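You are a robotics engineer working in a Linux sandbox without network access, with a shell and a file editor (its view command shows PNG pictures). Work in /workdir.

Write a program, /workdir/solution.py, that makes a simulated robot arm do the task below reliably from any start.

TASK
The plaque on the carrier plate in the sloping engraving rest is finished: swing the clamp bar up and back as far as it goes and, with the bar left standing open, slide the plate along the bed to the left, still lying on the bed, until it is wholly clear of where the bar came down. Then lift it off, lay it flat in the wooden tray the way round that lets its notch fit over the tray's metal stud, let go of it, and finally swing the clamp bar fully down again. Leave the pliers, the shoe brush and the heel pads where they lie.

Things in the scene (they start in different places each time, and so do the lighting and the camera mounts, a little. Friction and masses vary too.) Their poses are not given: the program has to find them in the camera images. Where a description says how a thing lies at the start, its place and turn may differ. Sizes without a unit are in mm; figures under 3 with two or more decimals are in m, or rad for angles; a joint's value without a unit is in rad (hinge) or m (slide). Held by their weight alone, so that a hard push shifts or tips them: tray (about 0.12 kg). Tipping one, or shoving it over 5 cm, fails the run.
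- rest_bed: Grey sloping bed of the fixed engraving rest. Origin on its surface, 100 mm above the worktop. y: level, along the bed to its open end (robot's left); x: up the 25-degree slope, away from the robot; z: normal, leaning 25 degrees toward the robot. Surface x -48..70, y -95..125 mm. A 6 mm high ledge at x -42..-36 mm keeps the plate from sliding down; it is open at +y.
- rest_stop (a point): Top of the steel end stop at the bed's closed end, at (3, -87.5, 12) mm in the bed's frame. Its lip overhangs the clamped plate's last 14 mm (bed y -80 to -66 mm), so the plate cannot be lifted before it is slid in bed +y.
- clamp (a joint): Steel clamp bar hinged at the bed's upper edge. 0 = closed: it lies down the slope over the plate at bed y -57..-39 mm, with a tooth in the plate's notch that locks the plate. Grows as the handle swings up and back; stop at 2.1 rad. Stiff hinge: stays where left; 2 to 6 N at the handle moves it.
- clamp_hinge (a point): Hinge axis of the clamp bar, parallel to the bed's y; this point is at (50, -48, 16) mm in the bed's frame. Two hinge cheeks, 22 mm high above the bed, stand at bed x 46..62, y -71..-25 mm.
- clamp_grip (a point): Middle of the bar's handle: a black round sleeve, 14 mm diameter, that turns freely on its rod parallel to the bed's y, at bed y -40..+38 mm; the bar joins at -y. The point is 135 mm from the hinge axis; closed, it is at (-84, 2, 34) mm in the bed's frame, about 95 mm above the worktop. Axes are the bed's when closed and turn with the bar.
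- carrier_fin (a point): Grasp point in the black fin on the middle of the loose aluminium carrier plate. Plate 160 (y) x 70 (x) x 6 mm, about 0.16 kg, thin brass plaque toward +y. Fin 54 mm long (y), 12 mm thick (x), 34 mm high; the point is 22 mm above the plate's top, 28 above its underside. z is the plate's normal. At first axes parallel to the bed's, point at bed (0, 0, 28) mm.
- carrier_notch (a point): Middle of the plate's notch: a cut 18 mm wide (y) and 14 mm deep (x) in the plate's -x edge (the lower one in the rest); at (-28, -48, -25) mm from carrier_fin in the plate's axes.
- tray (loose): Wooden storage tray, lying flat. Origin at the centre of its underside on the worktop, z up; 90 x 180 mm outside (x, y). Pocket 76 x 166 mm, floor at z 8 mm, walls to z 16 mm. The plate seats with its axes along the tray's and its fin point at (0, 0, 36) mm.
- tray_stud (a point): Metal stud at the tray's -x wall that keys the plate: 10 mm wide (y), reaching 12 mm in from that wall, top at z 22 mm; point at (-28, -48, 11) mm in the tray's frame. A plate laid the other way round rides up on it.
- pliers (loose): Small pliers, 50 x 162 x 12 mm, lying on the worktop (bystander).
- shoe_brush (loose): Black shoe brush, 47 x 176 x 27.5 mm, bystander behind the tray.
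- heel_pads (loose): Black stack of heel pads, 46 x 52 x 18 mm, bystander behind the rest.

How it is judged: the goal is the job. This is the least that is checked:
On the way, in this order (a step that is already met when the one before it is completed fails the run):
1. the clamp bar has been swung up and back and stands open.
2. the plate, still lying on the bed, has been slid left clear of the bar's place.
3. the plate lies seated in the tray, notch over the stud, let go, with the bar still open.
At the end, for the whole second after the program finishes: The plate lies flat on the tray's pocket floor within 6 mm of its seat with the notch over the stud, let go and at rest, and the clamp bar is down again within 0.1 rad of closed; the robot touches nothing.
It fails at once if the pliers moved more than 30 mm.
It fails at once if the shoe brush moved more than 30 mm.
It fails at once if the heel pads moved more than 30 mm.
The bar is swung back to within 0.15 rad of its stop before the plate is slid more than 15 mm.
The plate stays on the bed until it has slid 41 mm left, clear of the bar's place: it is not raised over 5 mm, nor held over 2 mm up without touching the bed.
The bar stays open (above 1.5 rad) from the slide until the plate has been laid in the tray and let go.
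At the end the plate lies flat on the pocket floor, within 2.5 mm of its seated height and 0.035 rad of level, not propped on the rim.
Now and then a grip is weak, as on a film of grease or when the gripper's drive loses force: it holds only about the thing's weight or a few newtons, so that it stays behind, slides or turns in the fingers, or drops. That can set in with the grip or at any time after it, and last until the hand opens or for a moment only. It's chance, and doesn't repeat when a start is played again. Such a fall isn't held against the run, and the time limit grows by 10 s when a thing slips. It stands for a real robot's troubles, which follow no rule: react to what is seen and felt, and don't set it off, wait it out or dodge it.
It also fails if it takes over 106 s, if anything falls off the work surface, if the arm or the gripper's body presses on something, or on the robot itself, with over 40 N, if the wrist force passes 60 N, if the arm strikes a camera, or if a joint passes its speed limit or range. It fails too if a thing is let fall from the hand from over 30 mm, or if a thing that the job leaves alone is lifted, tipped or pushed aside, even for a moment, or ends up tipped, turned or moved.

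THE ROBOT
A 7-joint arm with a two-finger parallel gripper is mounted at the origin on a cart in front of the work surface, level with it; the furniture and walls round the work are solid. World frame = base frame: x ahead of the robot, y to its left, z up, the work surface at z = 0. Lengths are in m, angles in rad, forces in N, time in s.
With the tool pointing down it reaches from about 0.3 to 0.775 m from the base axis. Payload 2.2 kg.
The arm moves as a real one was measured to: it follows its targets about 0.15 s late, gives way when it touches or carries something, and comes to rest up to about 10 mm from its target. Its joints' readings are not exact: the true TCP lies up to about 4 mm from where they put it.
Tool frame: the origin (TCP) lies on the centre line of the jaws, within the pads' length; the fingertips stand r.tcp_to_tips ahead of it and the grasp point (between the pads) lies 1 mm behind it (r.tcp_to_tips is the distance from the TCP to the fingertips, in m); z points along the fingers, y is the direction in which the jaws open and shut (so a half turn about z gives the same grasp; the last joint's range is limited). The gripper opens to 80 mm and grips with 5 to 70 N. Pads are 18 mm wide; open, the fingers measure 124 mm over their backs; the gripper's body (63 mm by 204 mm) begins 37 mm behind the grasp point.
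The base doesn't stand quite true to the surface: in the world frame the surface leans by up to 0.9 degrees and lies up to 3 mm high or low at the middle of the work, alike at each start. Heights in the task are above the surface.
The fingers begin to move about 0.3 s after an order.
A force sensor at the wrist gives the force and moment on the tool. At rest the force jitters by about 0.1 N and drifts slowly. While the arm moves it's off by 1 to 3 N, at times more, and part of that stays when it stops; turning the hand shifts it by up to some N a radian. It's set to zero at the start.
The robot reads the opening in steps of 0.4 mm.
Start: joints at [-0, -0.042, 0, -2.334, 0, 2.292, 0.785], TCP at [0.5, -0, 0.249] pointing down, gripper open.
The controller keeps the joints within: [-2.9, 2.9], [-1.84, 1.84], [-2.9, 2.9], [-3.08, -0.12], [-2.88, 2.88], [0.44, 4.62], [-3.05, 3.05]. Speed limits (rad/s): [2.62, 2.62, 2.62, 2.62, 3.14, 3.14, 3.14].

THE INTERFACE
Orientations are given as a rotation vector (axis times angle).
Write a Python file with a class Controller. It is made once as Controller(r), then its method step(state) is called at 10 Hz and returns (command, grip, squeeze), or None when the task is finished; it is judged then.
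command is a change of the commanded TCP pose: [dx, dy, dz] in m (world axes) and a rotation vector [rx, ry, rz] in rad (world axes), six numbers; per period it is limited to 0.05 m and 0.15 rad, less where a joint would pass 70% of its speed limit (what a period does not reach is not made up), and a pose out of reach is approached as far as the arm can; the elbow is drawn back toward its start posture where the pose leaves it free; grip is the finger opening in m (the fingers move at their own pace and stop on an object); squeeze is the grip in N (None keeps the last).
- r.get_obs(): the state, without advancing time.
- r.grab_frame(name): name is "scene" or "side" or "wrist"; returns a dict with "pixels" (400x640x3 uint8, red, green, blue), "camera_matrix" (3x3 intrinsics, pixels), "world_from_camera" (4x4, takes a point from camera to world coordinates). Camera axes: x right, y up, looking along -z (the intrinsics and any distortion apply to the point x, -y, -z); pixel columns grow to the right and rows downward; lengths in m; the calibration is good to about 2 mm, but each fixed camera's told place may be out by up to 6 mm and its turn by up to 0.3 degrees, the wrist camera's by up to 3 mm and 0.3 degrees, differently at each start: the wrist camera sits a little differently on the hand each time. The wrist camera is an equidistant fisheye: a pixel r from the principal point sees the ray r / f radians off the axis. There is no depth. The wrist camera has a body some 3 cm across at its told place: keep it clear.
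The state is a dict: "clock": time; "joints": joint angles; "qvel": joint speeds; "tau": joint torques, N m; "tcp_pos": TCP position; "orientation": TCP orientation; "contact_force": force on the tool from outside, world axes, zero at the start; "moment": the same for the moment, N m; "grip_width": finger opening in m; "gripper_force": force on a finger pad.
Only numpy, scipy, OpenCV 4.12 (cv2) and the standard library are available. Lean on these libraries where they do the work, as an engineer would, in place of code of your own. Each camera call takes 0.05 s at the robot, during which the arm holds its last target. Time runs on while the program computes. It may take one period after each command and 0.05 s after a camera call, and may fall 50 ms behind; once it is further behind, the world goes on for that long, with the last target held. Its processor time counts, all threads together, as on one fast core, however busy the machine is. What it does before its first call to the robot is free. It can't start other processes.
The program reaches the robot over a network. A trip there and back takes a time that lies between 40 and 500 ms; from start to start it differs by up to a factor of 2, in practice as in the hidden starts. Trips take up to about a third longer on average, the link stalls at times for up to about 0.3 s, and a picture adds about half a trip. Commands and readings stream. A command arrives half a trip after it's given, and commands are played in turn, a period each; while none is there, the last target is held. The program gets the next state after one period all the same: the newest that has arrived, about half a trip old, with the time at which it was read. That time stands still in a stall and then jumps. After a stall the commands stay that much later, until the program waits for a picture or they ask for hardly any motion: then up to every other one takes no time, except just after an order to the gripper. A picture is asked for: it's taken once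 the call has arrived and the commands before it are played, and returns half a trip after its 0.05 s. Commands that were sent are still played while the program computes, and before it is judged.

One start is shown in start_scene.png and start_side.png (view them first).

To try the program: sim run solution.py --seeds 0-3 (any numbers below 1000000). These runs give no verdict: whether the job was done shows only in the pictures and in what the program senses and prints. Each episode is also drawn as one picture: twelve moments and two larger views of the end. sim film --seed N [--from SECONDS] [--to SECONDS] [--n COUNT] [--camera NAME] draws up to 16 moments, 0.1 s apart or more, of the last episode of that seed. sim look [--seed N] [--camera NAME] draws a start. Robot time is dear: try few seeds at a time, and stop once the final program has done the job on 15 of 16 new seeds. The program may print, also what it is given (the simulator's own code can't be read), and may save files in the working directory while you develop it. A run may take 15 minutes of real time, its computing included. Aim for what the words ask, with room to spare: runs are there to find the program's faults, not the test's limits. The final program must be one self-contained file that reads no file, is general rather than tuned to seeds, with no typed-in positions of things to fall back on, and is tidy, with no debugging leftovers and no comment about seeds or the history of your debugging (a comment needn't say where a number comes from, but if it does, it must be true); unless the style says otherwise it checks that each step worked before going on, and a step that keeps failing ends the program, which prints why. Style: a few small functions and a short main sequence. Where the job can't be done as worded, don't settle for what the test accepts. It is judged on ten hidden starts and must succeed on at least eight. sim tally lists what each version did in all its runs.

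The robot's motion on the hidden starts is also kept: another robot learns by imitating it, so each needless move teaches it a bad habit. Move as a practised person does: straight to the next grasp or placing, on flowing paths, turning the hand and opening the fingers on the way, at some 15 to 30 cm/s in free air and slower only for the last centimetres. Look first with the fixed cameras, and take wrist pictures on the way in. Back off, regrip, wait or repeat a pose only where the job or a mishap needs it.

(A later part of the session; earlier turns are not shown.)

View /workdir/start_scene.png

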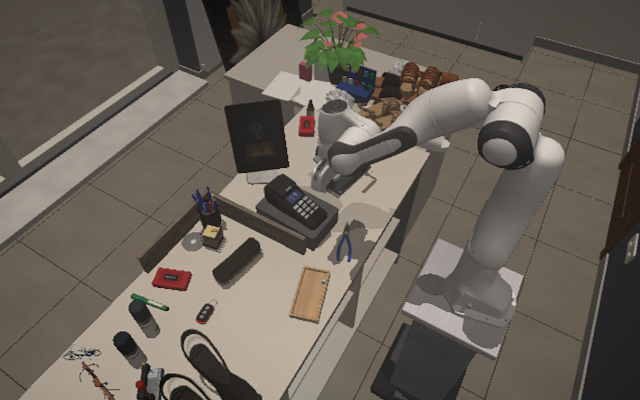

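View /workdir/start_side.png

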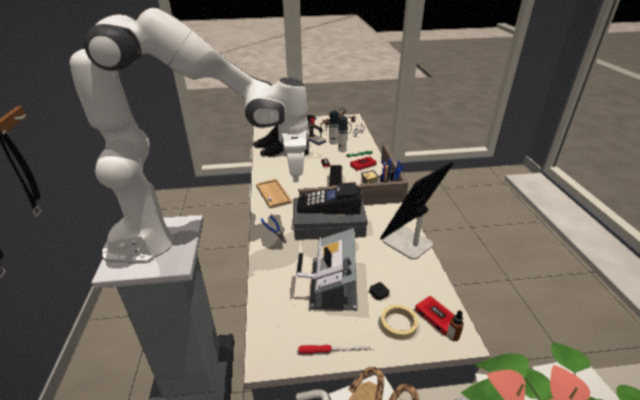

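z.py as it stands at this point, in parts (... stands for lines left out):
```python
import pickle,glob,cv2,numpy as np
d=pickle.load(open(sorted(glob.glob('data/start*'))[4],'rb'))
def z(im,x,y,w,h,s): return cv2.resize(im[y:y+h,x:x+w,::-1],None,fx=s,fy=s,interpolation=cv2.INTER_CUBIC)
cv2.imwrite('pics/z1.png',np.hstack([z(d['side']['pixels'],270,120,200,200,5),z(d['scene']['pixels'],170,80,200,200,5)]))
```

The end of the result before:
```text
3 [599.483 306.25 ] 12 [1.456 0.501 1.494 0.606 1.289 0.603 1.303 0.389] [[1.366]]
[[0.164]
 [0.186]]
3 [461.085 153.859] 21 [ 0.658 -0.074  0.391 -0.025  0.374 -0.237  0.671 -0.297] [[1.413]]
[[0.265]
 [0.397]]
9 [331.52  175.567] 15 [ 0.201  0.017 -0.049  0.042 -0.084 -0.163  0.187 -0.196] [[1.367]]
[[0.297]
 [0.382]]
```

```bash
cd /workdir; python3 - <<'E'
s=open('solution.py').read()
s=s.replace("corners = np.array([(-25, 33, 7), (-25, 75, 7), (25, 75, 7), (25, 33, 7)]) / 1000","corners = np.array([(-25, -21, 0), (-25, 21, 0), (25, 21, 0), (25, -21, 0)]) / 1000")
s=s.replace("T = view.camera @ pose(place[:, 0], turn[:, 0])","T = view.camera @ pose(place[:, 0], turn[:, 0]) @ mm(0, -54, -7)")
open('solution.py','w').write(s)
E
python3 t2.py | tail -10
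```

```text
3 ('[ 558.1 -291.3   98. ] -4.0', array([ -2.2, -26.6,  -4.2])) 0.04
[ 557.7 -290.9   97.6] -4.2 0.95 -0.005485671938407183
4 ('[ 558.  -291.1   98.2] -4.0', array([ -2.3, -26.6,  -4.3])) 0.04
[ 557.6 -290.8   97.7] -4.2 0.9416666666666667 -0.0047843145371565254
5 ('[ 557.6 -291.3   98.7] -4.1', array([ -2.1, -25.9,  -4.3])) 0.02
6 ('[ 557.4 -291.4   98.8] -4.3', array([ -2.1, -25.9,  -4.5])) 0.05
7 ('[ 554.1 -292.2   95.8] -4.4', array([ -2.6, -23.7,  -4.7])) 0.09
9 ('[ 555.8 -291.3   97.3] -4.9', array([ -1.5, -24.2,  -4.9])) 0.06
11 ('[ 555.7 -291.3   98.4] -4.4', array([ -1.7, -25.2,  -4.5])) 0.02
12 ('[ 555.6 -292.6   98.4] -4.4', array([ -1.6, -25.5,  -4.5])) 0.02
```

```bash
cd /workdir; cat > an.py <<'E'
from solution import *
import pickle,sys
np.set_printoptions(precision=1,suppress=True,linewidth=200,floatmode='fixed')
L=pickle.load(open(f'data/s{sys.argv[1]}.pkl','rb')); a,b=map(float,sys.argv[2:4]) if len(sys.argv)>3 else (0,0)
for tag,st,tg,tr,op,cpu in L['steps']:
    if not a<=st['clock']<=b: continue
    F=L['tray']@SEAT if st['tcp_pos'][1]>0.1 else L['bed']; R=F[:3,:3]; o=F[:3,3]
    m=flat(pose(st['tcp_pos'],st['orientation']))
    print(f"{tag[-16:]:16} {st['clock']:.2f}",(tg[:3]-o)@R*1000,(m[:3]-o)@R*1000,'tr',tr[:3]@R*1000,'r',np.degrees((m-tg)[3:]@R),'F',st['contact_force']@R,round(st['grip_width']*1000,1),round(st['gripper_force']))
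ims={}
for i,parts,g,T,q in L['fits']:
    cam,f,t=L['frames'][i]
    if cam!='wrist': continue
    v=View(f,1); im=ims.setdefault(i,f['pixels'][...,::-1].copy())
    if not b: print(i,round(t,1),[p[1] for p in parts],T[:3,3]*1000,np.degrees(rotvec(T)),'d',(inv(g)@T)[:3,3]*1000,np.degrees(rotvec(inv(g)@T)),round(q,2))
    for s,_ in parts:
        for u in v.outline(T,s,60)[1]:
            if abs(u).max()<3000: cv2.circle(im,tuple(u.round().astype(int)),1,(0,0,255),-1)
for i,(cam,f,t) in enumerate(L['frames']):
    if cam=='wrist': cv2.putText(ims.setdefault(i,f['pixels'][...,::-1].copy()),f'{i} {t:.1f}',(5,20),0,.6,(0,255,0),2)
ims=[ims[k] for k in sorted(ims)]; ims+=[ims[0]*0]*(-len(ims)%3)
cv2.imwrite('pics/z1.png',np.vstack([np.hstack(ims[i:i+3]) for i in range(0,len(ims),3)]))
E
sh go.sh 5; python3 an.py 5;  python3 an.py 5 0 99 > o.txt; head -c 29000 o.txt
```

View /workdir/pics/z1.png

```text
seed 5: ran (37.17 s)
  peaks (forces smoothed over 0.04 s; joint_speed as a share of its limit): {'wrist_N': 18.56, 'joint_speed': 0.62}
  printed:
    The plate is not where it should be: taking it again.
    Done: the plate lies in the tray and the clamp is closed.
    LOG /workdir/data/run_13854069054442.pkl
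seed 5 drawn, picture: /workdir/pics/film_10_5.png
1 run
survey/move      0.00 [ -7.1 282.8 169.2] [ -6.5 285.4 169.9] tr [0.0 0.0 0.0] r [-0.3  0.1 -0.7] F [0.0 0.0 0.0] 80.5 0
0 0.0 ['brass', 'dark', 'dark'] [ 556.0 -297.0   95.0] [-0.1  0.2 -5.0] d [ 6.7 -7.9 -4.9] [-0.1  0.2 -1.1] 0.97
0 0.0 ['wood'] [561.1 318.7 -12.0] [ -0.2  -0.1 -24.4] d [  0.4   1.4 -11.8] [-0.2 -0.1 -0.9] 0.98
3 2.7 ['brass', 'dark', 'dark'] [ 556.6 -290.3   97.5] [ 0.0 -0.3 -4.1] d [-0.0  6.7  2.6] [ 0.2 -0.5  0.9] 0.94
4 9.7 ['brass', 'dark'] [ 556.2 -290.7   97.8] [ -1.3 -25.8  -4.2] d [-0.2 -0.4  0.4] [-0.4 -0.6  0.0] 0.95
5 13.3 ['brass'] [ 567.1 -244.0  101.9] [ -2.1 -26.1  -3.6] d [ 2.6 -0.3  1.4] [-0.4  0.2  0.7] 1.0
6 14.8 ['brass', 'dark'] [ 568.3 -132.6   96.9] [-42.4   0.9 171.0] d [ 0.7 -0.0  0.3] [0.6 3.7 0.7] 0.56
6 14.8 ['brass', 'dark'] [ 568.4 -132.6   97.4] [-37.9   0.4 171.7] d [-1.6  3.1 22.6] [-23.7 -12.0   0.2] 0.54
6 14.8 ['brass', 'dark'] [ 560.5 -240.4   97.4] [ -1.9 -26.1  -4.2] d [ 0.5 -0.0  2.8] [-2.0 -2.0  0.6] 0.94
6 14.8 ['brass', 'dark'] [ 551.9 -235.5  120.7] [-21.6 -43.7  -3.5] d [ 4.8 -0.3  4.2] [ 4.4 -8.7  2.9] 0.4
7 15.6 ['brass', 'dark'] [ 560.6 -240.4   97.4] [ -1.9 -26.2  -4.2] d [ 0.1  0.0 -0.0] [-0.1 -0.1  0.0] 0.94
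8 20.9 ['brass'] [572.5 284.5  67.7] [ -1.5   0.8 -24.4] d [ 1.0 -0.2  0.5] [ 0.0  0.1 -0.1] 1.0
8 20.9 ['wood'] [561.3 317.3  -9.5] [ -0.3  -0.0 -24.3] d [ 0.7 -1.2  2.5] [-0.1  0.0  0.1] 0.6
9 25.3 ['brass'] [560.2 317.1  -0.3] [ -0.3  -0.1 -24.2] d [ 0.3 -0.0  0.0] [-0.1 -0.0 -0.1] 1.0
9 25.3 ['wood'] [561.4 317.4  -8.8] [ -0.4  -0.0 -24.3] d [0.1 0.2 0.7] [-0.0  0.0  0.0] 0.62
10 35.5 ['dark'] [ 466.4 -282.7   91.4] [ -0.9 -25.3  -4.3] d [-0.5 -0.9 -0.9] [-0.0 -0.0 -0.2] 0.95
10 35.5 ['dark'] [ 466.5 -283.0   91.0] [ -0.7 -20.7  -4.3] d [ -1.4  -1.3 -12.1] [-0.0 -0.0 -0.2] 0.8
10 35.5 ['dark'] [ 466.3 -282.5   91.9] [ -0.5 -16.1  -4.3] d [ -1.4  -0.7 -22.0] [ 0.0  0.0 -0.2] 0.95
10 35.5 ['dark'] [ 457.0 -280.6  125.1] [ -0.4 -11.5  -4.2] d [-3.3  0.5  1.6] [-0.0 -0.0 -0.0] 0.35
10 35.5 ['dark'] [ 461.4 -281.3  133.0] [-0.2 -6.9 -4.1] d [ 0.9  0.2 -2.1] [0.0 0.0 0.0] 0.05
survey/move      0.00 [ -7.1 282.8 169.2] [ -6.5 285.4 169.9] tr [0.0 0.0 0.0] r [-0.3  0.1 -0.7] F [0.0 0.0 0.0] 80.5 0
survey/move      0.82 [ -8.7 275.9 167.4] [ -6.5 285.4 169.9] tr [-0.3 -1.2 -0.3] r [-1.2  0.5 -2.5] F [ 0.1 -0.3 -0.1] 80.5 0
survey/move      0.91 [-11.3 264.6 164.5] [ -6.5 285.4 169.9] tr [-0.6 -2.5 -0.6] r [-2.6  1.1 -5.5] F [-0.1 -0.0  0.0] 80.5 0
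survey/move      1.02 [-14.9 249.1 160.5] [ -6.7 285.4 169.8] tr [-0.8 -3.7 -0.9] r [-4.6  1.9 -9.7] F [-0.2  0.4  0.4] 80.5 0
survey/move      1.10 [-19.1 230.9 155.8] [ -7.7 283.8 169.3] tr [-0.6 -4.0 -1.0] r [ -6.8   2.9 -14.0] F [0.2 0.7 1.4] 80.5 0
survey/move      1.19 [-23.3 212.7 151.1] [-10.4 277.0 167.9] tr [ 0.4 -2.8 -0.8] r [ -8.6   4.1 -17.2] F [-0.9  1.8  1.6] 77.9 0
survey/move      1.31 [-27.5 194.5 146.4] [-14.2 259.9 164.2] tr [ 0.7 -2.4 -0.9] r [ -9.5   4.7 -18.7] F [-1.3  2.2  0.1] 67.3 0
survey/move      1.42 [-31.8 176.3 141.7] [-18.4 240.1 159.7] tr [ 0.7 -2.5 -1.2] r [ -9.8   4.9 -19.6] F [ 0.3 -1.7 -0.7] 56.3 0
survey/move      1.51 [-36.0 158.1 137.0] [-22.1 223.3 155.7] tr [ 0.8 -2.4 -1.3] r [-10.1   5.0 -20.6] F [ 0.3 -1.5  0.4] 47.2 0
survey/move      1.60 [-40.2 139.9 132.3] [-25.6 207.4 151.7] tr [ 0.9 -2.2 -1.4] r [-10.1   4.9 -21.3] F [-0.5  1.6 -1.4] 41.2 0
survey/move      1.73 [-44.4 121.7 127.6] [-30.7 185.8 146.0] tr [ 1.0 -2.0 -1.4] r [ -9.2   4.4 -20.1] F [ 0.3 -0.9  0.4] 40.1 0
survey/move      1.81 [-48.6 103.6 122.9] [-34.3 170.7 142.1] tr [ 1.1 -1.9 -1.5] r [ -9.4   4.4 -20.7] F [-0.7 -1.3  0.5] 40.1 0
survey/move      1.92 [-52.8  85.4 118.2] [-38.8 152.2 137.5] tr [ 1.3 -1.7 -1.6] r [ -9.3   4.2 -20.4] F [ 0.6  0.2 -0.5] 40.1 0
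survey/move      1.98 [-57.0  67.2 113.5] [-41.3 141.2 134.8] tr [ 1.4 -1.5 -1.7] r [-10.2   4.4 -21.8] F [-0.1 -0.5  1.6] 40.1 0
survey/move      2.12 [-61.2  49.0 108.8] [-47.2 116.3 128.9] tr [ 1.5 -1.5 -1.9] r [ -9.3   3.8 -19.4] F [0.8 0.4 0.8] 40.1 0
survey/move      2.22 [-65.3  30.9 104.1] [-51.2  99.8 124.8] tr [ 1.7 -1.4 -2.1] r [ -9.3   3.9 -19.7] F [-0.6  0.1 -0.1] 40.1 0
survey/move      2.27 [-68.8  16.0 100.3] [-53.4  90.8 122.5] tr [ 1.8 -1.3 -2.2] r [-10.0   4.2 -21.2] F [-1.5 -1.1  0.7] 40.1 0
survey/move      2.41 [-71.3   5.4  97.5] [-60.4  66.2 116.1] tr [ 2.1 -1.2 -2.4] r [ -7.7   3.4 -17.2] F [-2.2 -3.0  0.4] 40.1 0
survey/move      2.52 [-72.7  -0.9  95.9] [-66.8  48.3 111.8] tr [ 2.5 -1.1 -2.6] r [ -6.4   2.9 -14.4] F [-1.9 -3.2 -0.5] 40.1 0
survey/move      2.61 [-73.2  -2.9  95.4] [-68.0  41.6 109.7] tr [ 2.8 -1.1 -2.7] r [ -5.3   2.5 -12.2] F [-0.4  0.3  0.6] 40.1 0
g_bar/grasp/move 2.73 [-73.5  -2.7  93.7] [-69.9  28.8 106.8] tr [ 3.2 -1.1 -3.0] r [-3.0  1.4 -7.7] F [-0.4  0.6  0.6] 40.1 0
g_bar/grasp/move 3.16 [-74.2  -2.2  89.2] [-74.6  -0.8  95.6] tr [ 3.7 -1.9 -3.2] r [ 1.5 -0.0  1.5] F [-0.4 -2.4  0.3] 40.1 0
g_bar/grasp/move 3.25 [-75.5  -1.3  82.0] [-73.6   0.4  95.3] tr [ 3.5 -2.8 -2.9] r [1.6 0.0 1.7] F [-0.7 -0.9  0.5] 40.1 0
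g_bar/grasp/move 3.34 [-77.3  -0.2  72.0] [-73.3   0.8  95.2] tr [ 3.3 -3.4 -2.7] r [1.5 0.1 1.6] F [-1.2 -1.4  0.2] 40.1 0
g_bar/grasp/move 3.45 [-79.2   0.8  61.3] [-73.3   0.7  94.3] tr [ 3.2 -3.9 -3.1] r [1.3 0.1 1.5] F [-1.2 -1.8  0.8] 40.1 0
g_bar/grasp/move 3.54 [-80.9   1.5  51.6] [-74.4   0.8  91.2] tr [ 3.5 -4.3 -3.4] r [1.0 0.2 1.4] F [-0.4 -1.5  0.3] 40.1 0
g_bar/grasp/move 3.65 [-82.3   1.9  43.5] [-76.9   1.6  84.0] tr [ 4.1 -4.8 -3.4] r [0.6 0.3 1.1] F [-1.6 -0.1 -0.3] 40.1 0
g_bar/grasp/move 3.68 [-83.3   2.0  38.1] [-77.8   2.1  81.0] tr [ 4.6 -5.3 -3.4] r [0.5 0.3 1.0] F [-0.8 -0.4  0.1] 40.1 0
g_bar/grasp/move 3.86 [-83.9   2.0  34.7] [-81.6   3.8  62.7] tr [ 4.9 -5.7 -3.4] r [0.2 0.4 0.3] F [-0.4 -1.3 -1.0] 40.1 0
g_bar/grasp/move 3.96 [-84.1   2.0  33.2] [-82.8   3.6  53.3] tr [ 5.0 -5.9 -3.7] r [0.0 0.4 0.1] F [-0.8 -1.0 -0.2] 40.1 0
g_bar/grasp/move 4.06 [-84.2   2.0  33.0] [-83.2   2.8  45.8] tr [ 5.1 -5.8 -3.7] r [-0.1  0.3 -0.0] F [-0.2 -1.0  0.6] 40.1 0
g_bar/grasp/wait 4.16 [-84.2   2.0  33.0] [-83.3   2.1  39.9] tr [ 5.0 -5.6 -3.6] r [-0.2  0.2 -0.1] F [-1.4 -1.3 -0.5] 40.1 0
g_bar/grasp/wait 4.26 [-84.2   2.0  33.0] [-83.3   1.4  35.8] tr [ 4.8 -5.4 -3.5] r [-0.2  0.2 -0.2] F [-0.5 -0.3 -0.0] 40.1 0
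g_bar/grasp/wait 4.36 [-84.2   2.0  33.0] [-83.1   0.8  33.4] tr [ 4.5 -5.1 -3.5] r [-0.2  0.0 -0.3] F [-0.4 -1.1  0.1] 40.1 0
g_bar/grasp/wait 4.45 [-84.2   2.0  33.0] [-82.7   0.6  32.7] tr [ 4.5 -5.1 -3.5] r [-0.1 -0.1 -0.4] F [-0.6 -0.7  0.2] 40.1 0
g_bar/grasp/wait 4.56 [-84.2   2.0  33.0] [-82.3   0.7  32.7] tr [ 4.5 -5.1 -3.5] r [-0.1 -0.2 -0.5] F [-0.9 -1.1  0.1] 40.1 0
g_bar/grasp/wait 4.66 [-84.2   2.0  33.0] [-82.0   0.9  32.8] tr [ 4.5 -5.1 -3.5] r [-0.0 -0.3 -0.6] F [-0.6 -1.1  0.2] 38.9 0
g_bar/grasp/wait 4.76 [-84.2   2.0  33.0] [-81.7   1.1  32.8] tr [ 4.5 -5.1 -3.5] r [ 0.0 -0.4 -0.7] F [-0.8 -0.9  0.1] 30.6 0
g_bar/grasp/wait 4.85 [-84.2   2.0  33.0] [-81.5   1.2  32.8] tr [ 4.5 -5.1 -3.5] r [ 0.1 -0.5 -0.7] F [-1.2 -1.0  0.1] 21.9 0
swing_bar/move   4.95 [-83.9   1.8  35.3] [-85.5   1.1  32.2] tr [ 4.5 -5.1 -3.5] r [ 0.1 -0.2 -0.9] F [-1.0  2.0  2.4] 13.2 50
swing_bar/move   5.06 [-82.7   1.6  41.2] [-85.2   1.2  32.2] tr [ 4.5 -5.1 -3.5] r [ 0.2 -0.2 -0.8] F [-4.9  0.1  3.0] 13.2 50
swing_bar/move   5.16 [-80.1   1.4  50.7] [-85.2   1.2  32.2] tr [ 4.5 -5.1 -3.5] r [ 0.3 -0.2 -0.7] F [-4.5  0.4  2.4] 13.2 50
swing_bar/move   5.24 [-75.6   1.2  63.4] [-85.2   1.1  32.2] tr [ 4.5 -5.1 -3.5] r [ 0.4 -0.2 -0.6] F [-5.0  0.3  2.2] 13.2 50
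swing_bar/move   5.35 [-69.1   1.1  77.8] [-85.2   1.1  32.3] tr [ 4.5 -5.1 -3.5] r [ 0.5 -0.2 -0.4] F [-5.4  1.7  1.5] 13.2 50
swing_bar/move   5.45 [-60.7   1.1  91.2] [-85.1   0.9  32.5] tr [ 4.5 -5.1 -3.5] r [ 0.5 -0.2 -0.3] F [-7.0  2.5 -1.7] 13.2 50
swing_bar/move   5.54 [-50.9   1.1 103.6] [-84.7   0.9  33.8] tr [ 4.5 -5.1 -3.5] r [ 0.3 -0.2 -0.3] F [-9.5  3.3 -3.5] 13.2 50
swing_bar/move   5.66 [-39.6   1.1 114.7] [-83.0   0.9  41.2] tr [ 4.5 -5.1 -3.5] r [ 0.1 -0.2 -0.3] F [-14.9   3.2  -2.5] 13.2 50
swing_bar/move   5.75 [-27.1   1.1 124.4] [-80.0   1.1  52.6] tr [ 4.5 -5.1 -3.5] r [ 0.3 -0.1 -0.4] F [-16.4   6.2  -0.1] 13.2 50
swing_bar/move   5.86 [-13.6   1.1 132.6] [-73.2   1.4  70.7] tr [ 4.5 -5.1 -3.5] r [ 0.5 -0.0 -0.5] F [-16.8   4.7   4.4] 13.2 50
swing_bar/move   5.96 [  0.9   1.1 139.1] [-63.4   1.8  88.7] tr [ 4.5 -5.1 -3.5] r [ 0.6 -0.2 -0.4] F [-14.5   4.4   5.4] 13.2 50
swing_bar/move   6.06 [ 16.0   1.1 143.8] [-50.2   2.1 105.6] tr [ 4.5 -5.1 -3.5] r [ 0.4 -0.7 -0.3] F [-11.9   3.5   5.4] 13.2 50
swing_bar/move   6.16 [ 31.5   1.1 146.8] [-35.3   2.2 119.5] tr [ 4.5 -5.1 -3.5] r [ 0.2 -1.2 -0.2] F [-9.6  3.8  6.1] 13.2 50
swing_bar/move   6.23 [ 47.3   1.1 147.9] [-23.9   2.3 127.7] tr [ 4.5 -5.1 -3.5] r [ 0.1 -1.5 -0.1] F [-10.7   3.3   6.9] 13.2 50
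swing_bar/move   6.36 [ 63.1   1.1 147.1] [ -4.6   2.4 137.9] tr [ 4.5 -5.1 -3.5] r [ 0.0 -1.8 -0.1] F [-7.9  2.9  6.3] 13.2 50
swing_bar/move   6.45 [ 78.6   1.1 144.5] [ 10.5   2.4 144.0] tr [ 4.5 -5.1 -3.5] r [-0.1 -2.1  0.1] F [-3.6 -2.0 -5.6] 13.2 50
swing_bar/move   6.56 [ 92.6   1.1 140.7] [ 27.8   2.3 147.8] tr [ 4.5 -5.1 -3.5] r [-0.2 -2.4  0.1] F [-4.0 -2.3 -1.9] 13.2 50
swing_bar/move   6.65 [104.5   1.1 136.3] [ 41.6   2.3 149.2] tr [ 4.5 -5.1 -3.5] r [-0.2 -2.4  0.1] F [-2.9  0.6  0.5] 13.2 50
swing_bar/move   6.74 [114.2   1.1 131.7] [ 55.5   2.2 149.3] tr [ 4.5 -5.1 -3.5] r [-0.1 -2.5  0.1] F [-5.0 -2.3  1.4] 13.2 50
swing_bar/move   6.85 [121.9   1.1 127.2] [ 72.0   2.1 147.5] tr [ 4.5 -5.1 -3.5] r [-0.1 -2.5  0.1] F [-3.7 -0.1 -1.0] 13.2 50
swing_bar/move   6.95 [128.3   1.1 122.8] [ 86.3   1.9 144.2] tr [ 4.5 -5.1 -3.5] r [-0.1 -2.5  0.0] F [-4.0 -0.3 -0.2] 13.2 50
swing_bar/move   7.04 [133.3   1.1 119.2] [ 98.1   1.7 140.2] tr [ 4.5 -5.1 -3.5] r [-0.0 -2.5  0.0] F [-2.4 -0.3  1.6] 13.2 50
swing_bar/move   7.16 [136.7   1.1 116.5] [110.6   1.6 134.6] tr [ 4.5 -5.1 -3.5] r [ 0.1 -2.5 -0.0] F [-3.6 -0.7  3.0] 13.2 50
swing_bar/move   7.24 [138.5   1.1 115.0] [118.0   1.5 130.5] tr [ 4.5 -5.1 -3.5] r [ 0.1 -2.5 -0.0] F [-2.5 -0.6  2.6] 13.2 50
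swing_bar/move   7.36 [139.0   1.1 114.7] [126.3   1.3 125.2] tr [ 4.5 -5.1 -3.5] r [ 0.2 -2.5 -0.0] F [-2.2 -0.1  2.8] 13.2 50
_bar/settle/wait 7.46 [139.0   1.1 114.7] [132.0   1.2 121.0] tr [ 4.5 -5.1 -3.5] r [ 0.2 -2.5 -0.1] F [-1.7 -1.1  2.2] 13.2 50
_bar/settle/wait 7.56 [139.0   1.1 114.7] [132.7   1.2 120.7] tr [ 4.5 -5.1 -3.5] r [ 0.4 -1.7 -0.2] F [-7.1  1.0  4.0] 13.2 50
_bar/settle/wait 7.64 [139.0   1.1 114.7] [132.7   1.2 120.3] tr [ 4.5 -5.1 -3.5] r [ 0.5 -1.5 -0.3] F [-9.2  2.1 10.2] 13.2 50
_bar/settle/wait 7.75 [139.0   1.1 114.7] [132.7   1.2 120.4] tr [ 4.5 -5.1 -3.5] r [ 0.5 -1.3 -0.3] F [-9.1  2.0  9.6] 13.2 50
wing_bar/release 7.85 [137.2   1.1 116.2] [132.7   1.2 120.4] tr [ 4.5 -5.1 -3.5] r [ 0.5 -1.2 -0.3] F [-9.0  1.6  8.9] 13.2 50
wing_bar/release 7.94 [135.3   1.1 117.7] [132.7   1.2 120.4] tr [ 4.5 -5.1 -3.5] r [ 0.5 -1.2 -0.3] F [-8.8  1.7  8.8] 13.2 50
wing_bar/release 8.06 [133.5   1.1 119.2] [132.7   1.2 120.4] tr [ 4.5 -5.1 -3.5] r [ 0.5 -1.2 -0.3] F [-9.0  2.0  8.9] 13.2 50
wing_bar/release 8.10 [131.7   1.1 120.7] [132.7   1.2 120.4] tr [ 4.5 -5.1 -3.5] r [ 0.5 -1.2 -0.3] F [-8.8  1.8  8.7] 13.2 50
move_plate/move  8.25 [132.1   1.2 122.4] [132.7   1.2 120.4] tr [ 5.6 -5.1 -4.6] r [ 0.5 -1.2 -0.3] F [-8.5  2.3  8.9] 13.2 50
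move_plate/move  8.32 [133.0   1.3 126.9] [132.6   1.1 120.4] tr [ 5.7 -5.1 -4.8] r [ 0.5 -1.2 -0.3] F [-8.3  2.5  8.9] 13.2 50
move_plate/move  8.46 [134.5   1.4 134.2] [133.6   1.2 119.3] tr [ 5.2 -5.1 -4.3] r [ 0.5 -1.2 -0.3] F [-0.8 -0.8 -0.5] 22.3 0
move_plate/move  8.56 [135.1   1.6 143.6] [133.5   0.5 118.4] tr [ 5.0 -4.8 -3.7] r [ 0.5 -1.2 -0.3] F [-1.2 -0.3 -0.7] 32.1 0
move_plate/move  8.65 [129.8   1.8 152.1] [133.5  -0.2 118.6] tr [ 5.0 -4.4 -3.5] r [ 0.4 -1.2 -0.3] F [-0.9 -0.9 -0.2] 38.6 0
move_plate/move  8.76 [118.1   1.9 157.6] [135.0  -0.8 119.7] tr [ 4.4 -3.9 -3.8] r [ 0.3 -1.3  0.0] F [-0.2 -1.3 -0.1] 39.7 0
move_plate/move  8.86 [100.9   2.0 157.4] [138.2  -1.5 121.8] tr [ 2.4 -3.4 -4.3] r [ 0.1 -1.1  0.4] F [-1.1 -1.0 -0.2] 40.1 0
move_plate/move  8.95 [ 79.4   2.1 150.8] [141.2  -2.4 125.2] tr [ 0.9 -2.8 -4.0] r [-0.1 -0.2  0.6] F [-0.7 -0.5  0.0] 40.1 0
move_plate/move  9.03 [ 58.6   2.3 139.8] [142.8  -3.1 130.3] tr [-0.3 -2.2 -3.6] r [-0.2  1.3  0.7] F [-1.2 -0.9  0.2] 40.1 0
move_plate/move  9.15 [ 39.3   2.5 124.9] [141.5  -4.1 141.2] tr [-0.6 -1.4 -3.6] r [-0.4  3.7  0.6] F [ 0.6 -1.4  1.5] 40.1 0
move_plate/move  9.26 [ 22.8   2.7 110.3] [129.7  -4.2 146.6] tr [ 0.7 -1.0 -3.3] r [-0.6  6.5  0.3] F [ 0.1 -1.5  1.0] 40.1 0
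move_plate/move  9.28 [10.8  2.9 99.6] [124.9  -4.0 146.7] tr [ 1.8 -0.6 -2.4] r [-0.7  8.4  0.2] F [-0.6 -1.5  1.4] 40.1 0
move_plate/move  9.44 [ 3.2  3.0 92.9] [ 96.2  -3.1 147.2] tr [ 1.6 -0.4 -1.8] r [-0.9  9.5 -0.1] F [ 1.5 -0.8  4.0] 40.1 0
move_plate/move  9.56 [ 0.1  3.0 90.1] [ 62.1  -1.2 131.3] tr [ 1.1 -0.2 -1.4] r [-0.5  9.7 -0.5] F [-0.1 -1.4  0.9] 40.1 0
move_plate/move  9.66 [-0.0  3.0 90.0] [ 35.6   0.8 112.8] tr [ 0.8 -0.2 -1.0] r [-0.2  8.3 -0.7] F [-1.1 -3.1  0.6] 40.1 0
plate/grasp/move 9.74 [-0.0  3.0 88.3] [ 20.3   3.2 101.7] tr [ 0.6 -0.3 -0.8] r [-0.1  6.6 -0.7] F [-0.6 -1.9 -1.5] 40.1 0
plate/grasp/move 10.19 [-0.1  3.0 83.7] [-1.0  5.1 89.1] tr [ 1.1 -1.2 -0.9] r [ 0.0  1.5 -0.2] F [-1.0 -1.2 -0.1] 40.1 0
plate/grasp/move 10.29 [-0.2  3.0 76.3] [-0.6  5.3 89.2] tr [ 1.2 -1.8 -0.8] r [ 0.1  1.5 -0.2] F [-1.6 -1.2 -0.1] 40.1 0
plate/grasp/move 10.40 [-0.4  2.9 66.1] [-0.2  5.6 89.3] tr [ 1.0 -2.2 -0.9] r [ 0.2  1.4 -0.2] F [-1.4 -1.2  0.1] 40.1 0
plate/grasp/move 10.50 [-0.5  2.9 55.0] [-0.2  5.8 88.3] tr [ 0.9 -2.6 -0.8] r [ 0.3  1.1 -0.2] F [-1.1 -0.4  0.6] 40.1 0
plate/grasp/move 10.59 [-0.5  2.9 45.0] [-1.2  5.9 85.2] tr [ 1.4 -3.1 -0.9] r [ 0.4  0.9 -0.1] F [-1.1 -1.4  0.7] 40.1 0
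plate/grasp/move 10.68 [-0.5  2.8 36.6] [-3.5  6.3 79.3] tr [ 2.6 -3.8 -0.8] r [0.3 0.8 0.0] F [-2.4 -0.6  0.3] 40.1 0
plate/grasp/move 10.80 [-0.5  2.8 30.9] [-6.1  6.9 68.4] tr [ 3.9 -4.5 -0.9] r [0.2 0.7 0.1] F [-0.8 -0.7 -0.5] 40.1 0
plate/grasp/move 10.90 [-0.5  2.8 27.3] [-6.5  6.9 57.4] tr [ 4.7 -5.0 -1.0] r [0.1 0.7 0.2] F [-2.5 -1.1  0.5] 40.1 0
plate/grasp/move 11.00 [-0.5  2.8 25.6] [-5.8  6.2 46.9] tr [ 5.1 -5.3 -1.1] r [0.0 0.5 0.1] F [-0.9 -0.8  0.3] 40.1 0
plate/grasp/move 11.07 [-0.5  2.8 25.4] [-4.8  5.5 40.9] tr [ 5.4 -5.5 -0.9] r [-0.0  0.4  0.0] F [-0.4 -0.2 -0.2] 40.1 0
plate/grasp/wait 11.18 [-0.5  2.8 25.4] [-2.9  4.1 33.5] tr [ 5.4 -5.5 -0.8] r [-0.0  0.1 -0.2] F [-1.3 -0.7 -0.7] 40.1 0
< truncated lines 128-139 >
....8] 11.7 50
e/slide_out/move 12.50 [ 1.6 31.9 24.5] [ 2.6  2.5 27.4] tr [ 4.8 -4.9 -0.9] r [ 0.3 -0.2  0.9] F [-2.6 -2.5  4.1] 11.7 50
e/slide_out/move 12.60 [ 1.6 39.9 24.5] [ 3.9  5.3 27.2] tr [ 4.8 -4.9 -0.9] r [ 0.3 -0.4  0.9] F [-3.0 -2.9  8.3] 11.7 50
e/slide_out/move 12.70 [ 1.6 47.0 24.5] [ 5.2  8.9 27.1] tr [ 4.8 -4.9 -0.9] r [ 0.2 -0.6  0.9] F [-2.8 -3.9 10.7] 11.7 50
e/slide_out/move 12.77 [ 1.6 52.3 24.5] [ 5.9 12.6 27.1] tr [ 4.8 -4.9 -0.9] r [ 0.2 -0.7  0.9] F [-2.0 -4.1 11.2] 11.7 50
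e/slide_out/move 12.90 [ 1.6 55.7 24.5] [ 7.1 22.9 27.0] tr [ 4.8 -4.9 -0.9] r [ 0.2 -0.8  0.9] F [-3.2 -3.8 10.1] 11.7 50
e/slide_out/move 12.98 [ 1.6 57.2 24.5] [ 7.6 30.2 26.9] tr [ 4.8 -4.9 -0.9] r [ 0.3 -0.8  0.9] F [-3.4 -3.7 10.7] 11.7 50
e/slide_out/move 13.09 [ 1.6 57.2 24.5] [ 7.8 38.8 26.8] tr [ 4.8 -4.9 -0.9] r [ 0.2 -0.8  0.9] F [-1.9 -2.6  9.9] 11.7 50
e/slide_out/wait 13.19 [ 1.6 57.2 24.5] [ 7.7 44.5 26.7] tr [ 4.8 -4.9 -0.9] r [ 0.2 -0.8  0.9] F [-2.5 -2.9  9.0] 11.7 50
ek_plate/release 13.28 [ 1.6 57.2 24.5] [ 7.5 47.2 26.7] tr [ 4.8 -4.9 -0.9] r [ 0.2 -0.8  0.9] F [-1.9 -3.2  8.8] 11.7 50
ek_plate/release 13.63 [ 1.6 57.2 24.5] [ 7.4 49.4 26.6] tr [ 4.8 -4.9 -0.9] r [ 0.0 -0.8  0.9] F [-2.3 -3.8  9.3] 11.7 50
ek_plate/release 13.74 [ 1.6 57.2 24.5] [ 7.4 49.4 26.6] tr [ 4.8 -4.9 -0.9] r [ 0.0 -0.8  0.8] F [-1.9 -3.8  9.6] 11.7 50
ek_plate/release 13.83 [ 1.6 57.2 24.5] [ 7.4 49.6 26.5] tr [ 4.8 -4.9 -0.9] r [ 0.0 -0.8  0.9] F [-2.2 -3.7  9.8] 11.7 50
/seek_plate/move 13.94 [ 1.6 57.2 26.2] [ 7.5 50.0 26.5] tr [ 2.1 -1.6 -1.8] r [ 0.0 -0.8  0.9] F [-2.2 -3.6  9.7] 11.7 50
/seek_plate/move 14.04 [ 1.5 57.3 30.8] [ 6.5 51.3 25.9] tr [ 1.1 -0.4 -2.0] r [ 0.1 -0.6  0.9] F [-1.7 -1.1 -0.5] 16.6 0
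/seek_plate/move 14.14 [ 1.5 57.3 38.2] [ 4.7 52.9 25.1] tr [ 1.3 -0.4 -1.7] r [ 0.2 -0.4  0.9] F [-2.0 -1.0  0.4] 25.7 0
/seek_plate/move 14.23 [ 1.3 57.4 48.5] [ 3.9 54.0 24.7] tr [ 1.7 -0.8 -1.4] r [ 0.2 -0.2  0.7] F [-0.5 -1.0 -0.0] 34.8 0
/seek_plate/move 14.34 [ 1.2 57.5 60.5] [ 2.6 56.0 24.0] tr [ 2.6 -2.1 -1.0] r [ 0.3 -0.1  0.4] F [-1.5 -1.3 -0.5] 39.3 0
/seek_plate/move 14.44 [ 1.1 57.5 70.8] [ 3.0 57.0 24.8] tr [ 2.7 -2.9 -1.0] r [ 0.2 -0.1  0.2] F [-1.0 -1.1 -1.0] 40.1 0
/seek_plate/move 14.54 [ 1.0 57.6 78.2] [ 5.4 56.6 30.4] tr [ 0.8 -1.8 -1.4] r [-0.1 -0.5  0.1] F [-1.1 -1.5  0.1] 40.1 0
/seek_plate/move 14.62 [ 1.0 57.6 82.8] [ 8.2 55.0 39.1] tr [-1.0 -0.7 -1.6] r [-0.4 -1.1  0.2] F [-0.2 -1.0 -0.5] 40.1 0
/seek_plate/move 14.72 [ 1.0 57.6 84.5] [10.6 52.6 51.0] tr [-2.6  0.4 -1.6] r [-0.9 -1.7  0.4] F [-0.0 -0.2 -0.0] 40.1 0
move_plate/move  14.83 [ 0.5 56.9 85.7] [10.1 51.6 64.0] tr [-3.4  1.1 -1.7] r [-1.0 -1.8  0.6] F [-0.6 -2.2  1.1] 40.1 0
move_plate/move  15.17 [-0.1 56.2 86.9] [ 1.6 56.4 77.7] tr [-1.9  0.4 -1.5] r [-0.5 -0.6  0.8] F [-1.5 -1.1  0.2] 40.1 0
move_plate/move  15.26 [-0.6 55.4 88.2] [ 0.9 56.7 77.7] tr [-0.7 -0.2 -1.3] r [-0.3 -0.5  0.7] F [-1.8 -1.2  0.0] 40.1 0
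move_plate/move  15.26 [-1.1 54.6 89.4] [ 0.9 56.7 77.7] tr [ 0.0 -0.5 -1.2] r [-0.2 -0.4  0.7] F [-1.8 -1.2  0.0] 40.1 0
move_plate/move  15.47 [-1.2 54.5 89.7] [-0.1 55.9 77.8] tr [-0.7  0.7  1.6] r [-0.2 -0.3  0.6] F [-1.7 -1.0  0.0] 40.1 0
plate/grasp/move 15.57 [-1.2 54.4 88.0] [ 0.0 54.8 78.7] tr [-1.6  1.8  3.2] r [-0.2 -0.3  0.5] F [-1.5 -1.1 -0.4] 40.1 0
plate/grasp/move 15.95 [-1.1 54.4 83.4] [ 1.5 53.0 84.8] tr [-2.4  2.4  2.3] r [-0.4 -0.4 -0.1] F [-1.7 -1.1  0.0] 40.1 0
plate/grasp/move 16.04 [-1.0 54.3 76.0] [ 1.3 53.5 85.5] tr [-3.3  2.6  2.7] r [-0.3 -0.3 -0.1] F [-1.3 -1.1  0.1] 40.1 0
plate/grasp/move 16.12 [-0.8 54.1 65.8] [ 0.8 53.8 85.5] tr [-3.6  2.7  2.6] r [-0.3 -0.2 -0.2] F [-1.2 -1.4  0.2] 40.1 0
plate/grasp/move 16.25 [-0.7 54.0 54.7] [-1.1 54.6 84.7] tr [-3.0  2.4  2.6] r [-0.2  0.0 -0.2] F [-1.3 -1.7 -0.1] 40.1 0
plate/grasp/move 16.32 [-0.5 53.8 44.7] [-2.6 55.1 84.1] tr [-2.1  2.0  2.6] r [-0.1  0.2 -0.2] F [-1.1 -1.5  0.1] 40.1 0
plate/grasp/move 16.43 [-0.4 53.7 36.1] [-5.7 56.7 80.7] tr [-0.6  1.3  2.5] r [ 0.2  0.6 -0.4] F [-0.6 -1.7 -0.3] 40.1 0
plate/grasp/move 16.52 [-0.3 53.6 30.4] [-8.9 59.2 74.8] tr [1.1 0.1 2.6] r [ 0.7  1.1 -0.6] F [-1.5 -1.0  0.6] 40.1 0
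plate/grasp/move 16.64 [-0.2 53.5 26.8] [-10.2  61.3  63.1] tr [ 2.3 -1.1  2.6] r [ 1.3  1.5 -0.9] F [-1.7 -0.8  1.3] 40.1 0
plate/grasp/move 16.74 [-0.2 53.5 24.9] [-9.0 60.6 53.0] tr [ 3.0 -1.8  2.7] r [ 1.4  1.5 -0.8] F [-0.9 -1.0  0.1] 40.1 0
plate/grasp/move 16.83 [-0.2 53.5 24.7] [-7.5 59.1 44.3] tr [ 3.5 -2.2  2.8] r [ 1.4  1.3 -0.6] F [-1.4 -1.8 -0.2] 40.1 0
plate/grasp/wait 16.95 [-0.2 53.5 24.7] [-5.2 57.0 36.1] tr [ 3.8 -2.1  2.6] r [ 1.3  1.0 -0.3] F [-1.2 -1.6 -0.1] 40.1 0
plate/grasp/wait 17.03 [-0.2 53.5 24.7] [-3.8 55.8 32.7] tr [ 3.8 -1.9  2.8] r [ 1.1  0.8 -0.2] F [-0.8 -0.9  0.3] 40.1 0
plate/grasp/wait 17.14 [-0.2 53.5 24.7] [-2.3 54.8 30.9] tr [ 3.4 -1.5  2.8] r [ 1.0  0.6 -0.1] F [-0.7 -1.9  0.0] 40.1 0
plate/grasp/wait 17.22 [-0.2 53.5 24.7] [-1.5 54.5 30.7] tr [ 3.4 -1.5  2.8] r [0.8 0.5 0.0] F [-0.9 -1.3 -0.4] 40.1 0
plate/grasp/wait 17.35 [-0.2 53.5 24.7] [-0.6 54.5 30.9] tr [ 3.4 -1.5  2.8] r [0.6 0.4 0.0] F [-1.3 -1.3  0.1] 40.1 0
plate/grasp/wait 17.45 [-0.2 53.5 24.7] [-0.2 54.6 30.9] tr [ 3.4 -1.5  2.8] r [ 0.5  0.4 -0.0] F [-1.4 -1.2 -0.0] 37.4 0
plate/grasp/wait 17.54 [-0.2 53.5 24.7] [ 0.0 54.8 30.9] tr [ 3.4 -1.5  2.8] r [ 0.5  0.4 -0.1] F [-1.3 -1.1 -0.2] 29.1 0
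plate/grasp/wait 17.62 [-0.2 53.5 24.7] [ 0.2 54.8 30.9] tr [ 3.4 -1.5  2.8] r [ 0.5  0.4 -0.1] F [-1.4 -1.3 -0.3] 21.2 0
lay_in_tray/move 17.73 [-0.2 53.5 26.4] [ 0.2 54.8 30.9] tr [ 3.2 -2.1  0.0] r [ 0.4  0.4 -0.1] F [-3.7  0.0  4.6] 11.7 50
lay_in_tray/move 17.85 [-0.3 53.6 31.0] [ 0.4 54.7 30.9] tr [ 3.1 -2.4 -1.5] r [ 0.4  0.4 -0.1] F [-3.3 -0.5  5.2] 11.7 50
lay_in_tray/move 17.93 [ 0.8 55.3 39.3] [ 0.4 54.7 30.9] tr [ 3.0 -2.6 -2.4] r [ 0.4  0.4 -0.1] F [-3.5 -0.9  4.9] 11.7 50
lay_in_tray/move 18.05 [ 4.0 59.9 52.3] [ 0.4 54.7 30.9] tr [ 2.8 -2.9 -3.1] r [0.4 0.2 0.1] F [-2.9  0.2  6.1] 11.7 50
lay_in_tray/move 18.15 [ 9.5 67.6 68.8] [ 0.4 54.7 30.9] tr [ 2.6 -3.2 -2.4] r [ 0.5 -0.2  0.4] F [-3.4 -0.5  5.2] 11.7 50
lay_in_tray/move 18.25 [16.4 79.4 85.2] [ 0.7 54.7 31.1] tr [ 2.4 -3.3 -2.1] r [ 0.6 -0.9  0.8] F [-3.1 -1.0  1.9] 11.7 50
lay_in_tray/move 18.35 [22.6 96.1 98.3] [ 2.3 54.5 32.5] tr [ 1.9 -3.2 -1.9] r [ 0.7 -1.9  1.3] F [-2.7 -0.7 -2.1] 11.7 50
lay_in_tray/move 18.44 [ 26.7 115.7 106.7] [ 7.3 55.0 38.5] tr [ 0.7 -2.9 -1.6] r [ 0.6 -3.5  1.9] F [-1.9 -2.4 -3.4] 11.7 50
lay_in_tray/move 18.54 [ 28.6 138.3 110.6] [14.3 60.8 50.9] tr [-0.4 -2.9 -1.4] r [ 0.6 -5.0  2.2] F [-5.9 -2.7 -6.3] 11.7 50
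lay_in_tray/move 18.65 [ 28.8 163.1 110.7] [24.8 75.6 68.9] tr [-1.4 -3.2 -0.5] r [ 1.0 -6.3  3.1] F [-2.6 -2.6 -2.4] 11.7 50
lay_in_tray/move 18.74 [ 28.9 188.1 110.7] [33.4 94.5 84.2] tr [-2.3 -3.5  0.3] r [ 1.5 -7.0  3.9] F [-0.5 -2.5 -0.8] 11.7 50
lay_in_tray/move 18.85 [ 29.0 213.1 110.6] [ 37.0 120.4  97.2] tr [-2.9 -3.5  1.0] r [ 1.9 -6.9  4.3] F [-1.3 -0.5 -0.5] 11.7 50
lay_in_tray/move 18.94 [ 29.1 238.1 110.6] [ 35.6 143.0 102.6] tr [-3.3 -3.4  1.4] r [ 2.2 -6.7  4.6] F [-1.4 -0.1 -2.2] 11.7 50
lay_in_tray/move 19.02 [ 29.2 263.1 110.5] [ 33.1 161.7 103.8] tr [-3.4 -3.4  1.8] r [ 2.4 -6.7  4.9] F [-2.4  0.8 -1.3] 11.7 50
lay_in_tray/move 19.15 [ 29.3 288.1 110.5] [ 29.5 195.2 103.2] tr [-3.4 -3.3  2.2] r [ 2.4 -6.0  4.5] F [-2.3 -1.3 -1.9] 11.7 50
lay_in_tray/move 19.25 [ 29.4 313.1 110.4] [ 26.8 220.5 103.1] tr [-3.2 -3.4  2.6] r [ 2.4 -5.8  4.4] F [-0.9 -2.3 -1.7] 11.7 50
lay_in_tray/move 19.33 [ 29.5 338.1 110.4] [ 25.0 241.4 103.9] tr [-3.0 -3.3  2.9] r [ 2.5 -5.9  4.4] F [-3.0 -1.4 -2.0] 11.7 50
lay_in_tray/move 19.45 [ 29.6 363.1 110.3] [ 24.2 269.8 105.7] tr [-2.7 -3.3  3.2] r [ 2.4 -5.6  4.1] F [-1.8 -0.9  0.3] 11.7 50
lay_in_tray/move 19.53 [ 29.7 388.1 110.3] [ 24.0 289.6 107.5] tr [-2.4 -3.3  3.3] r [ 2.3 -5.8  4.1] F [-1.9 -1.0 -3.6] 11.7 50
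lay_in_tray/move 19.64 [ 29.8 413.1 110.2] [ 23.4 315.5 110.9] tr [-2.1 -3.4  3.2] r [ 2.2 -5.7  4.0] F [-2.2  1.0 -2.8] 11.7 50
lay_in_tray/move 19.74 [ 29.9 438.1 110.2] [ 22.8 339.8 114.8] tr [-1.7 -3.4  2.9] r [ 2.1 -5.7  3.9] F [-1.6 -1.2 -1.8] 11.7 50
lay_in_tray/move 19.84 [ 29.9 463.1 110.0] [ 22.2 364.3 117.6] tr [-1.3 -3.4  2.5] r [ 2.0 -5.8  3.8] F [-1.3 -0.3 -1.4] 11.7 50
lay_in_tray/move 19.93 [ 28.4 486.2 106.6] [ 22.0 386.6 118.5] tr [-0.9 -3.5  2.1] r [ 2.0 -5.8  3.7] F [-0.0 -1.8 -2.3] 11.7 50
lay_in_tray/move 20.05 [ 52.9 -88.3 197.8] [  74.5 -178.5  213.4] tr [ 0.1 -3.7  1.2] r [ 2.1 -5.0  3.8] F [-1.1 -2.1 -1.3] 11.7 50
lay_in_tray/move 20.15 [ 46.7 -71.2 184.6] [  66.9 -155.7  213.1] tr [ 0.6 -3.5  1.1] r [ 1.9 -4.7  3.6] F [-0.7 -2.4 -2.4] 11.7 50
lay_in_tray/move 20.23 [ 41.4 -56.4 166.4] [  61.3 -138.7  212.6] tr [ 1.0 -3.3  0.9] r [ 1.8 -4.6  3.5] F [-0.9 -0.6 -2.3] 11.7 50
lay_in_tray/move 20.33 [ 36.5 -42.7 146.1] [  53.4 -115.6  209.6] tr [ 1.4 -3.1  0.8] r [ 1.6 -4.2  3.1] F [ 1.1 -0.8 -1.8] 11.7 50
lay_in_tray/move 20.43 [ 31.8 -29.8 127.1] [ 46.9 -98.0 202.8] tr [ 2.0 -3.0  0.7] r [ 1.4 -3.9  2.9] F [-0.3 -1.0 -1.7] 11.7 50
lay_in_tray/move 20.55 [ 28.3 -20.1 112.7] [ 38.9 -77.0 185.9] tr [ 2.5 -2.9  0.8] r [ 1.1 -3.0  2.3] F [-1.2  0.1 -0.1] 11.7 50
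lay_in_tray/move 20.65 [ 26.0 -13.6 103.2] [ 33.4 -63.6 166.7] tr [ 3.0 -2.5  1.0] r [ 0.6 -2.1  1.8] F [ 0.2 -2.5 -2.6] 11.7 50
lay_in_tray/move 20.74 [ 24.8 -10.4  98.5] [ 29.3 -52.8 147.3] tr [ 3.4 -2.0  1.0] r [-0.1 -1.2  1.4] F [ 0.6 -2.9 -4.1] 11.7 50
lay_in_tray/move 20.84 [ 24.7 -10.1  98.0] [ 25.5 -41.4 127.5] tr [ 3.8 -1.4  1.3] r [-0.8 -0.4  0.8] F [ 0.2 -0.2 -3.1] 11.7 50
lay_in_tray/move 20.95 [23.7 -9.5 96.8] [ 23.2 -30.4 110.8] tr [ 4.2 -0.7  1.6] r [-1.3  0.1  0.4] F [ 0.7 -0.8 -1.4] 11.7 50
lay_in_tray/move 21.28 [20.9 -7.9 93.5] [ 26.9 -16.5  97.7] tr [3.3 0.4 2.5] r [-1.3 -0.1 -0.2] F [ 0.4 -0.6 -1.2] 11.7 50
lay_in_tray/move 21.41 [16.4 -5.4 88.1] [ 27.9 -16.1  98.5] tr [2.3 0.9 3.0] r [-1.2 -0.2 -0.3] F [ 0.3 -0.8 -1.3] 11.7 50
lay_in_tray/move 21.51 [10.5 -2.1 80.9] [ 27.6 -16.0  98.4] tr [1.6 2.1 2.2] r [-1.2 -0.1 -0.5] F [-0.2 -1.2 -2.0] 11.7 50
lay_in_tray/move 21.58 [ 5.1  0.9 73.3] [ 26.5 -15.3  98.2] tr [1.8 2.8 1.7] r [-1.2 -0.0 -0.5] F [-0.1 -0.9 -1.2] 11.7 50
lay_in_tray/move 21.70 [ 1.5  3.0 66.5] [ 22.0 -12.5  96.3] tr [3.4 2.6 1.8] r [-1.3  0.2 -0.4] F [ 0.2 -2.0 -1.3] 11.7 50
lay_in_tray/move 21.78 [-0.3  4.0 60.5] [17.0 -9.5 92.9] tr [4.3 2.7 1.8] r [-1.3  0.4 -0.2] F [ 0.6 -0.4  0.0] 11.7 50
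lay_in_tray/move 21.89 [-0.6  4.2 55.8] [ 9.5 -4.9 85.0] tr [4.5 2.9 1.5] r [-1.3  0.6  0.0] F [-0.2 -0.3 -0.7] 11.7 50
lay_in_tray/move 21.98 [-0.6  4.2 52.4] [ 4.5 -1.8 77.3] tr [4.4 3.3 1.2] r [-1.3  0.6  0.1] F [-0.7 -1.2 -1.8] 11.7 50
lay_in_tray/move 22.11 [-0.6  4.2 50.1] [ 1.1  0.8 66.4] tr [4.2 3.7 1.3] r [-1.0  0.4  0.2] F [-0.1  0.5 -2.5] 11.7 50
lay_in_tray/move 22.21 [-0.6  4.2 49.1] [ 1.4  1.2 60.5] tr [3.8 4.2 1.8] r [-0.8  0.2  0.1] F [ 0.8 -0.3 -1.7] 11.7 50
lay_in_tray/move 22.28 [-0.6  4.2 49.0] [ 2.1  1.2 57.3] tr [3.2 4.7 1.9] r [-0.6  0.1 -0.1] F [-0.2 -0.2 -1.6] 11.7 50
lay_in_tray/wait 22.38 [-0.6  4.2 49.0] [ 2.5  1.3 54.2] tr [2.5 5.2 1.6] r [-0.4  0.1 -0.2] F [-0.5 -0.7 -1.3] 11.7 50
lay_in_tray/wait 22.49 [-0.6  4.2 49.0] [ 2.2  1.9 51.8] tr [2.1 5.4 1.5] r [-0.3  0.0 -0.3] F [-0.2 -1.2 -1.6] 11.7 50
lay_in_tray/wait 22.61 [-0.6  4.2 49.0] [ 1.6  2.9 51.3] tr [2.1 5.1 1.4] r [-0.2 -0.0 -0.4] F [-0.2 -1.0 -1.8] 11.7 50
lay_in_tray/wait 22.70 [-0.6  4.2 49.0] [ 1.0  3.6 51.3] tr [2.4 4.6 1.4] r [-0.1 -0.0 -0.5] F [-0.3 -0.8 -1.4] 11.7 50
lay_in_tray/wait 22.81 [-0.6  4.2 49.0] [ 0.4  4.3 51.2] tr [2.8 4.1 1.3] r [-0.1 -0.1 -0.5] F [-0.0 -0.7 -1.7] 11.7 50
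lay_in_tray/wait 22.90 [-0.6  4.2 49.0] [ 0.1  4.4 51.1] tr [3.0 3.9 0.8] r [-0.1 -0.1 -0.6] F [-0.3 -1.0 -1.7] 11.7 50
lay_in_tray/wait 23.00 [-0.6  4.2 49.0] [ 0.2  4.3 50.9] tr [2.9 4.1 0.4] r [-0.1 -0.1 -0.7] F [-0.1 -0.9 -2.1] 11.7 50
lay_in_tray/wait 23.10 [-0.6  4.2 49.0] [ 0.7  3.8 50.8] tr [2.2 4.3 0.0] r [-0.1 -0.1 -0.8] F [ 0.2 -1.1 -2.1] 11.7 50
lay_in_tray/wait 23.21 [-0.6  4.2 49.0] [ 1.2  3.3 50.6] tr [ 1.8  4.5 -0.4] r [-0.2 -0.1 -1.0] F [-0.4 -1.0 -1.8] 11.7 50
lay_in_tray/wait 23.31 [-0.6  4.2 49.0] [ 1.4  3.1 50.5] tr [ 1.3  4.8 -0.7] r [-0.2 -0.1 -1.0] F [-0.3 -1.1 -2.0] 11.7 50
lay_in_tray/wait 23.40 [-0.6  4.2 49.0] [ 1.2  3.3 50.4] tr [ 0.9  5.0 -1.0] r [-0.2 -0.1 -0.9] F [ 0.1 -1.2 -1.5] 11.7 50
lay_in_tray/wait 23.51 [-0.6  4.2 49.0] [ 0.5  3.7 50.3] tr [ 0.8  5.0 -1.3] r [-0.2 -0.0 -0.7] F [-0.2 -0.8 -1.6] 11.7 50
lay_in_tray/move 23.59 [-0.6  4.2 48.3] [-0.0  4.1 50.0] tr [ 0.8  5.0 -1.3] r [-0.1 -0.0 -0.5] F [-0.7 -1.6 -1.8] 11.7 50
lay_in_tray/move 23.71 [-0.6  4.2 46.4] [-0.5  4.4 49.5] tr [ 0.8  5.0 -1.3] r [-0.1  0.0 -0.2] F [-0.6 -1.0 -2.0] 11.7 50
lay_in_tray/move 23.80 [-0.6  4.2 43.3] [-0.7  4.6 49.1] tr [ 0.8  5.0 -1.3] r [-0.1  0.1 -0.1] F [ 0.0 -1.1 -2.2] 11.7 50
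lay_in_tray/move 23.90 [-0.6  4.2 39.0] [-0.8  4.7 48.8] tr [ 0.8  5.0 -1.3] r [-0.0  0.1  0.1] F [-0.2 -0.9 -1.8] 11.7 50
lay_in_tray/move 24.00 [-0.6  4.2 34.3] [-0.8  4.6 48.1] tr [ 0.8  5.0 -1.3] r [-0.0  0.1  0.1] F [-0.1 -1.3 -1.7] 11.7 50
lay_in_tray/move 24.10 [-0.6  4.2 30.7] [-0.9  4.4 46.5] tr [ 0.8  5.0 -1.3] r [-0.0  0.1  0.1] F [ 0.1 -1.5 -1.5] 11.7 50
lay_in_tray/move 24.21 [-0.6  4.2 28.3] [-1.3  4.0 43.2] tr [ 0.8  5.0 -1.3] r [-0.1  0.1  0.2] F [-0.5 -1.2 -1.7] 11.7 50
lay_in_tray/move 24.28 [-0.6  4.2 27.1] [-1.6  3.6 39.9] tr [ 0.8  5.0 -1.3] r [-0.1  0.1  0.2] F [-0.4 -0.6 -1.4] 11.7 50
lay_in_tray/move 24.41 [-0.6  4.2 27.0] [-2.2  2.9 33.7] tr [ 0.8  5.0 -1.3] r [-0.1  0.2  0.2] F [-0.1 -0.9 -1.7] 11.7 50
tray/settle/wait 24.50 [-0.6  4.2 27.0] [-2.0  3.1 31.5] tr [ 0.8  5.0 -1.3] r [0.1 0.1 0.2] F [-0.3 -1.3  1.3] 11.7 50
tray/settle/wait 24.59 [-0.6  4.2 27.0] [-1.8  3.3 31.5] tr [ 0.8  5.0 -1.3] r [0.1 0.0 0.2] F [-0.8 -1.7  2.1] 11.7 50
tray/settle/wait 24.68 [-0.6  4.2 27.0] [-1.9  3.3 31.5] tr [ 0.8  5.0 -1.3] r [0.1 0.0 0.2] F [-0.8 -1.8  2.9] 11.7 50
tray/settle/wait 24.78 [-0.6  4.2 27.0] [-1.9  3.3 31.4] tr [ 0.8  5.0 -1.3] r [ 0.1 -0.0  0.2] F [-1.2 -2.0  3.6] 11.7 50
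_in_tray/release 24.91 [-0.6  4.2 27.8] [-1.9  3.3 31.4] tr [ 0.8  5.0 -1.3] r [ 0.1 -0.0  0.2] F [-0.9 -2.0  3.9] 11.7 50
_in_tray/release 25.01 [-0.6  4.2 28.5] [-1.8  3.4 31.4] tr [ 0.8  5.0 -1.3] r [ 0.1 -0.0  0.2] F [-1.2 -2.0  4.3] 11.7 50
_in_tray/release 25.09 [-0.6  4.2 29.3] [-1.8  3.4 31.4] tr [ 0.8  5.0 -1.3] r [ 0.1 -0.0  0.1] F [-1.0 -2.1  4.4] 11.7 50
_in_tray/release 25.21 [-0.6  4.2 30.0] [-1.8  3.5 31.4] tr [ 0.8  5.0 -1.3] r [ 0.1 -0.0  0.1] F [-0.8 -2.1  4.1] 11.7 50
move_plate/move  25.30 [-0.6  4.2 31.7] [-1.7  3.5 31.4] tr [ 1.3  5.3 -2.7] r [ 0.1 -0.0  0.1] F [-0.8 -2.0  3.5] 11.7 50
move_plate/move  25.66 [-0.6  4.1 36.3] [-1.7  3.5 31.2] tr [ 1.7  5.6 -2.5] r [0.2 0.1 0.2] F [-0.2 -0.9  0.1] 37.4 0
move_plate/move  25.76 [-0.6  4.1 43.7] [-1.7  3.5 31.2] tr [ 1.9  5.7 -2.4] r [0.2 0.1 0.2] F [-0.1 -1.3 -0.0] 39.7 0
move_plate/move  25.86 [-0.3  3.6 54.8]
```

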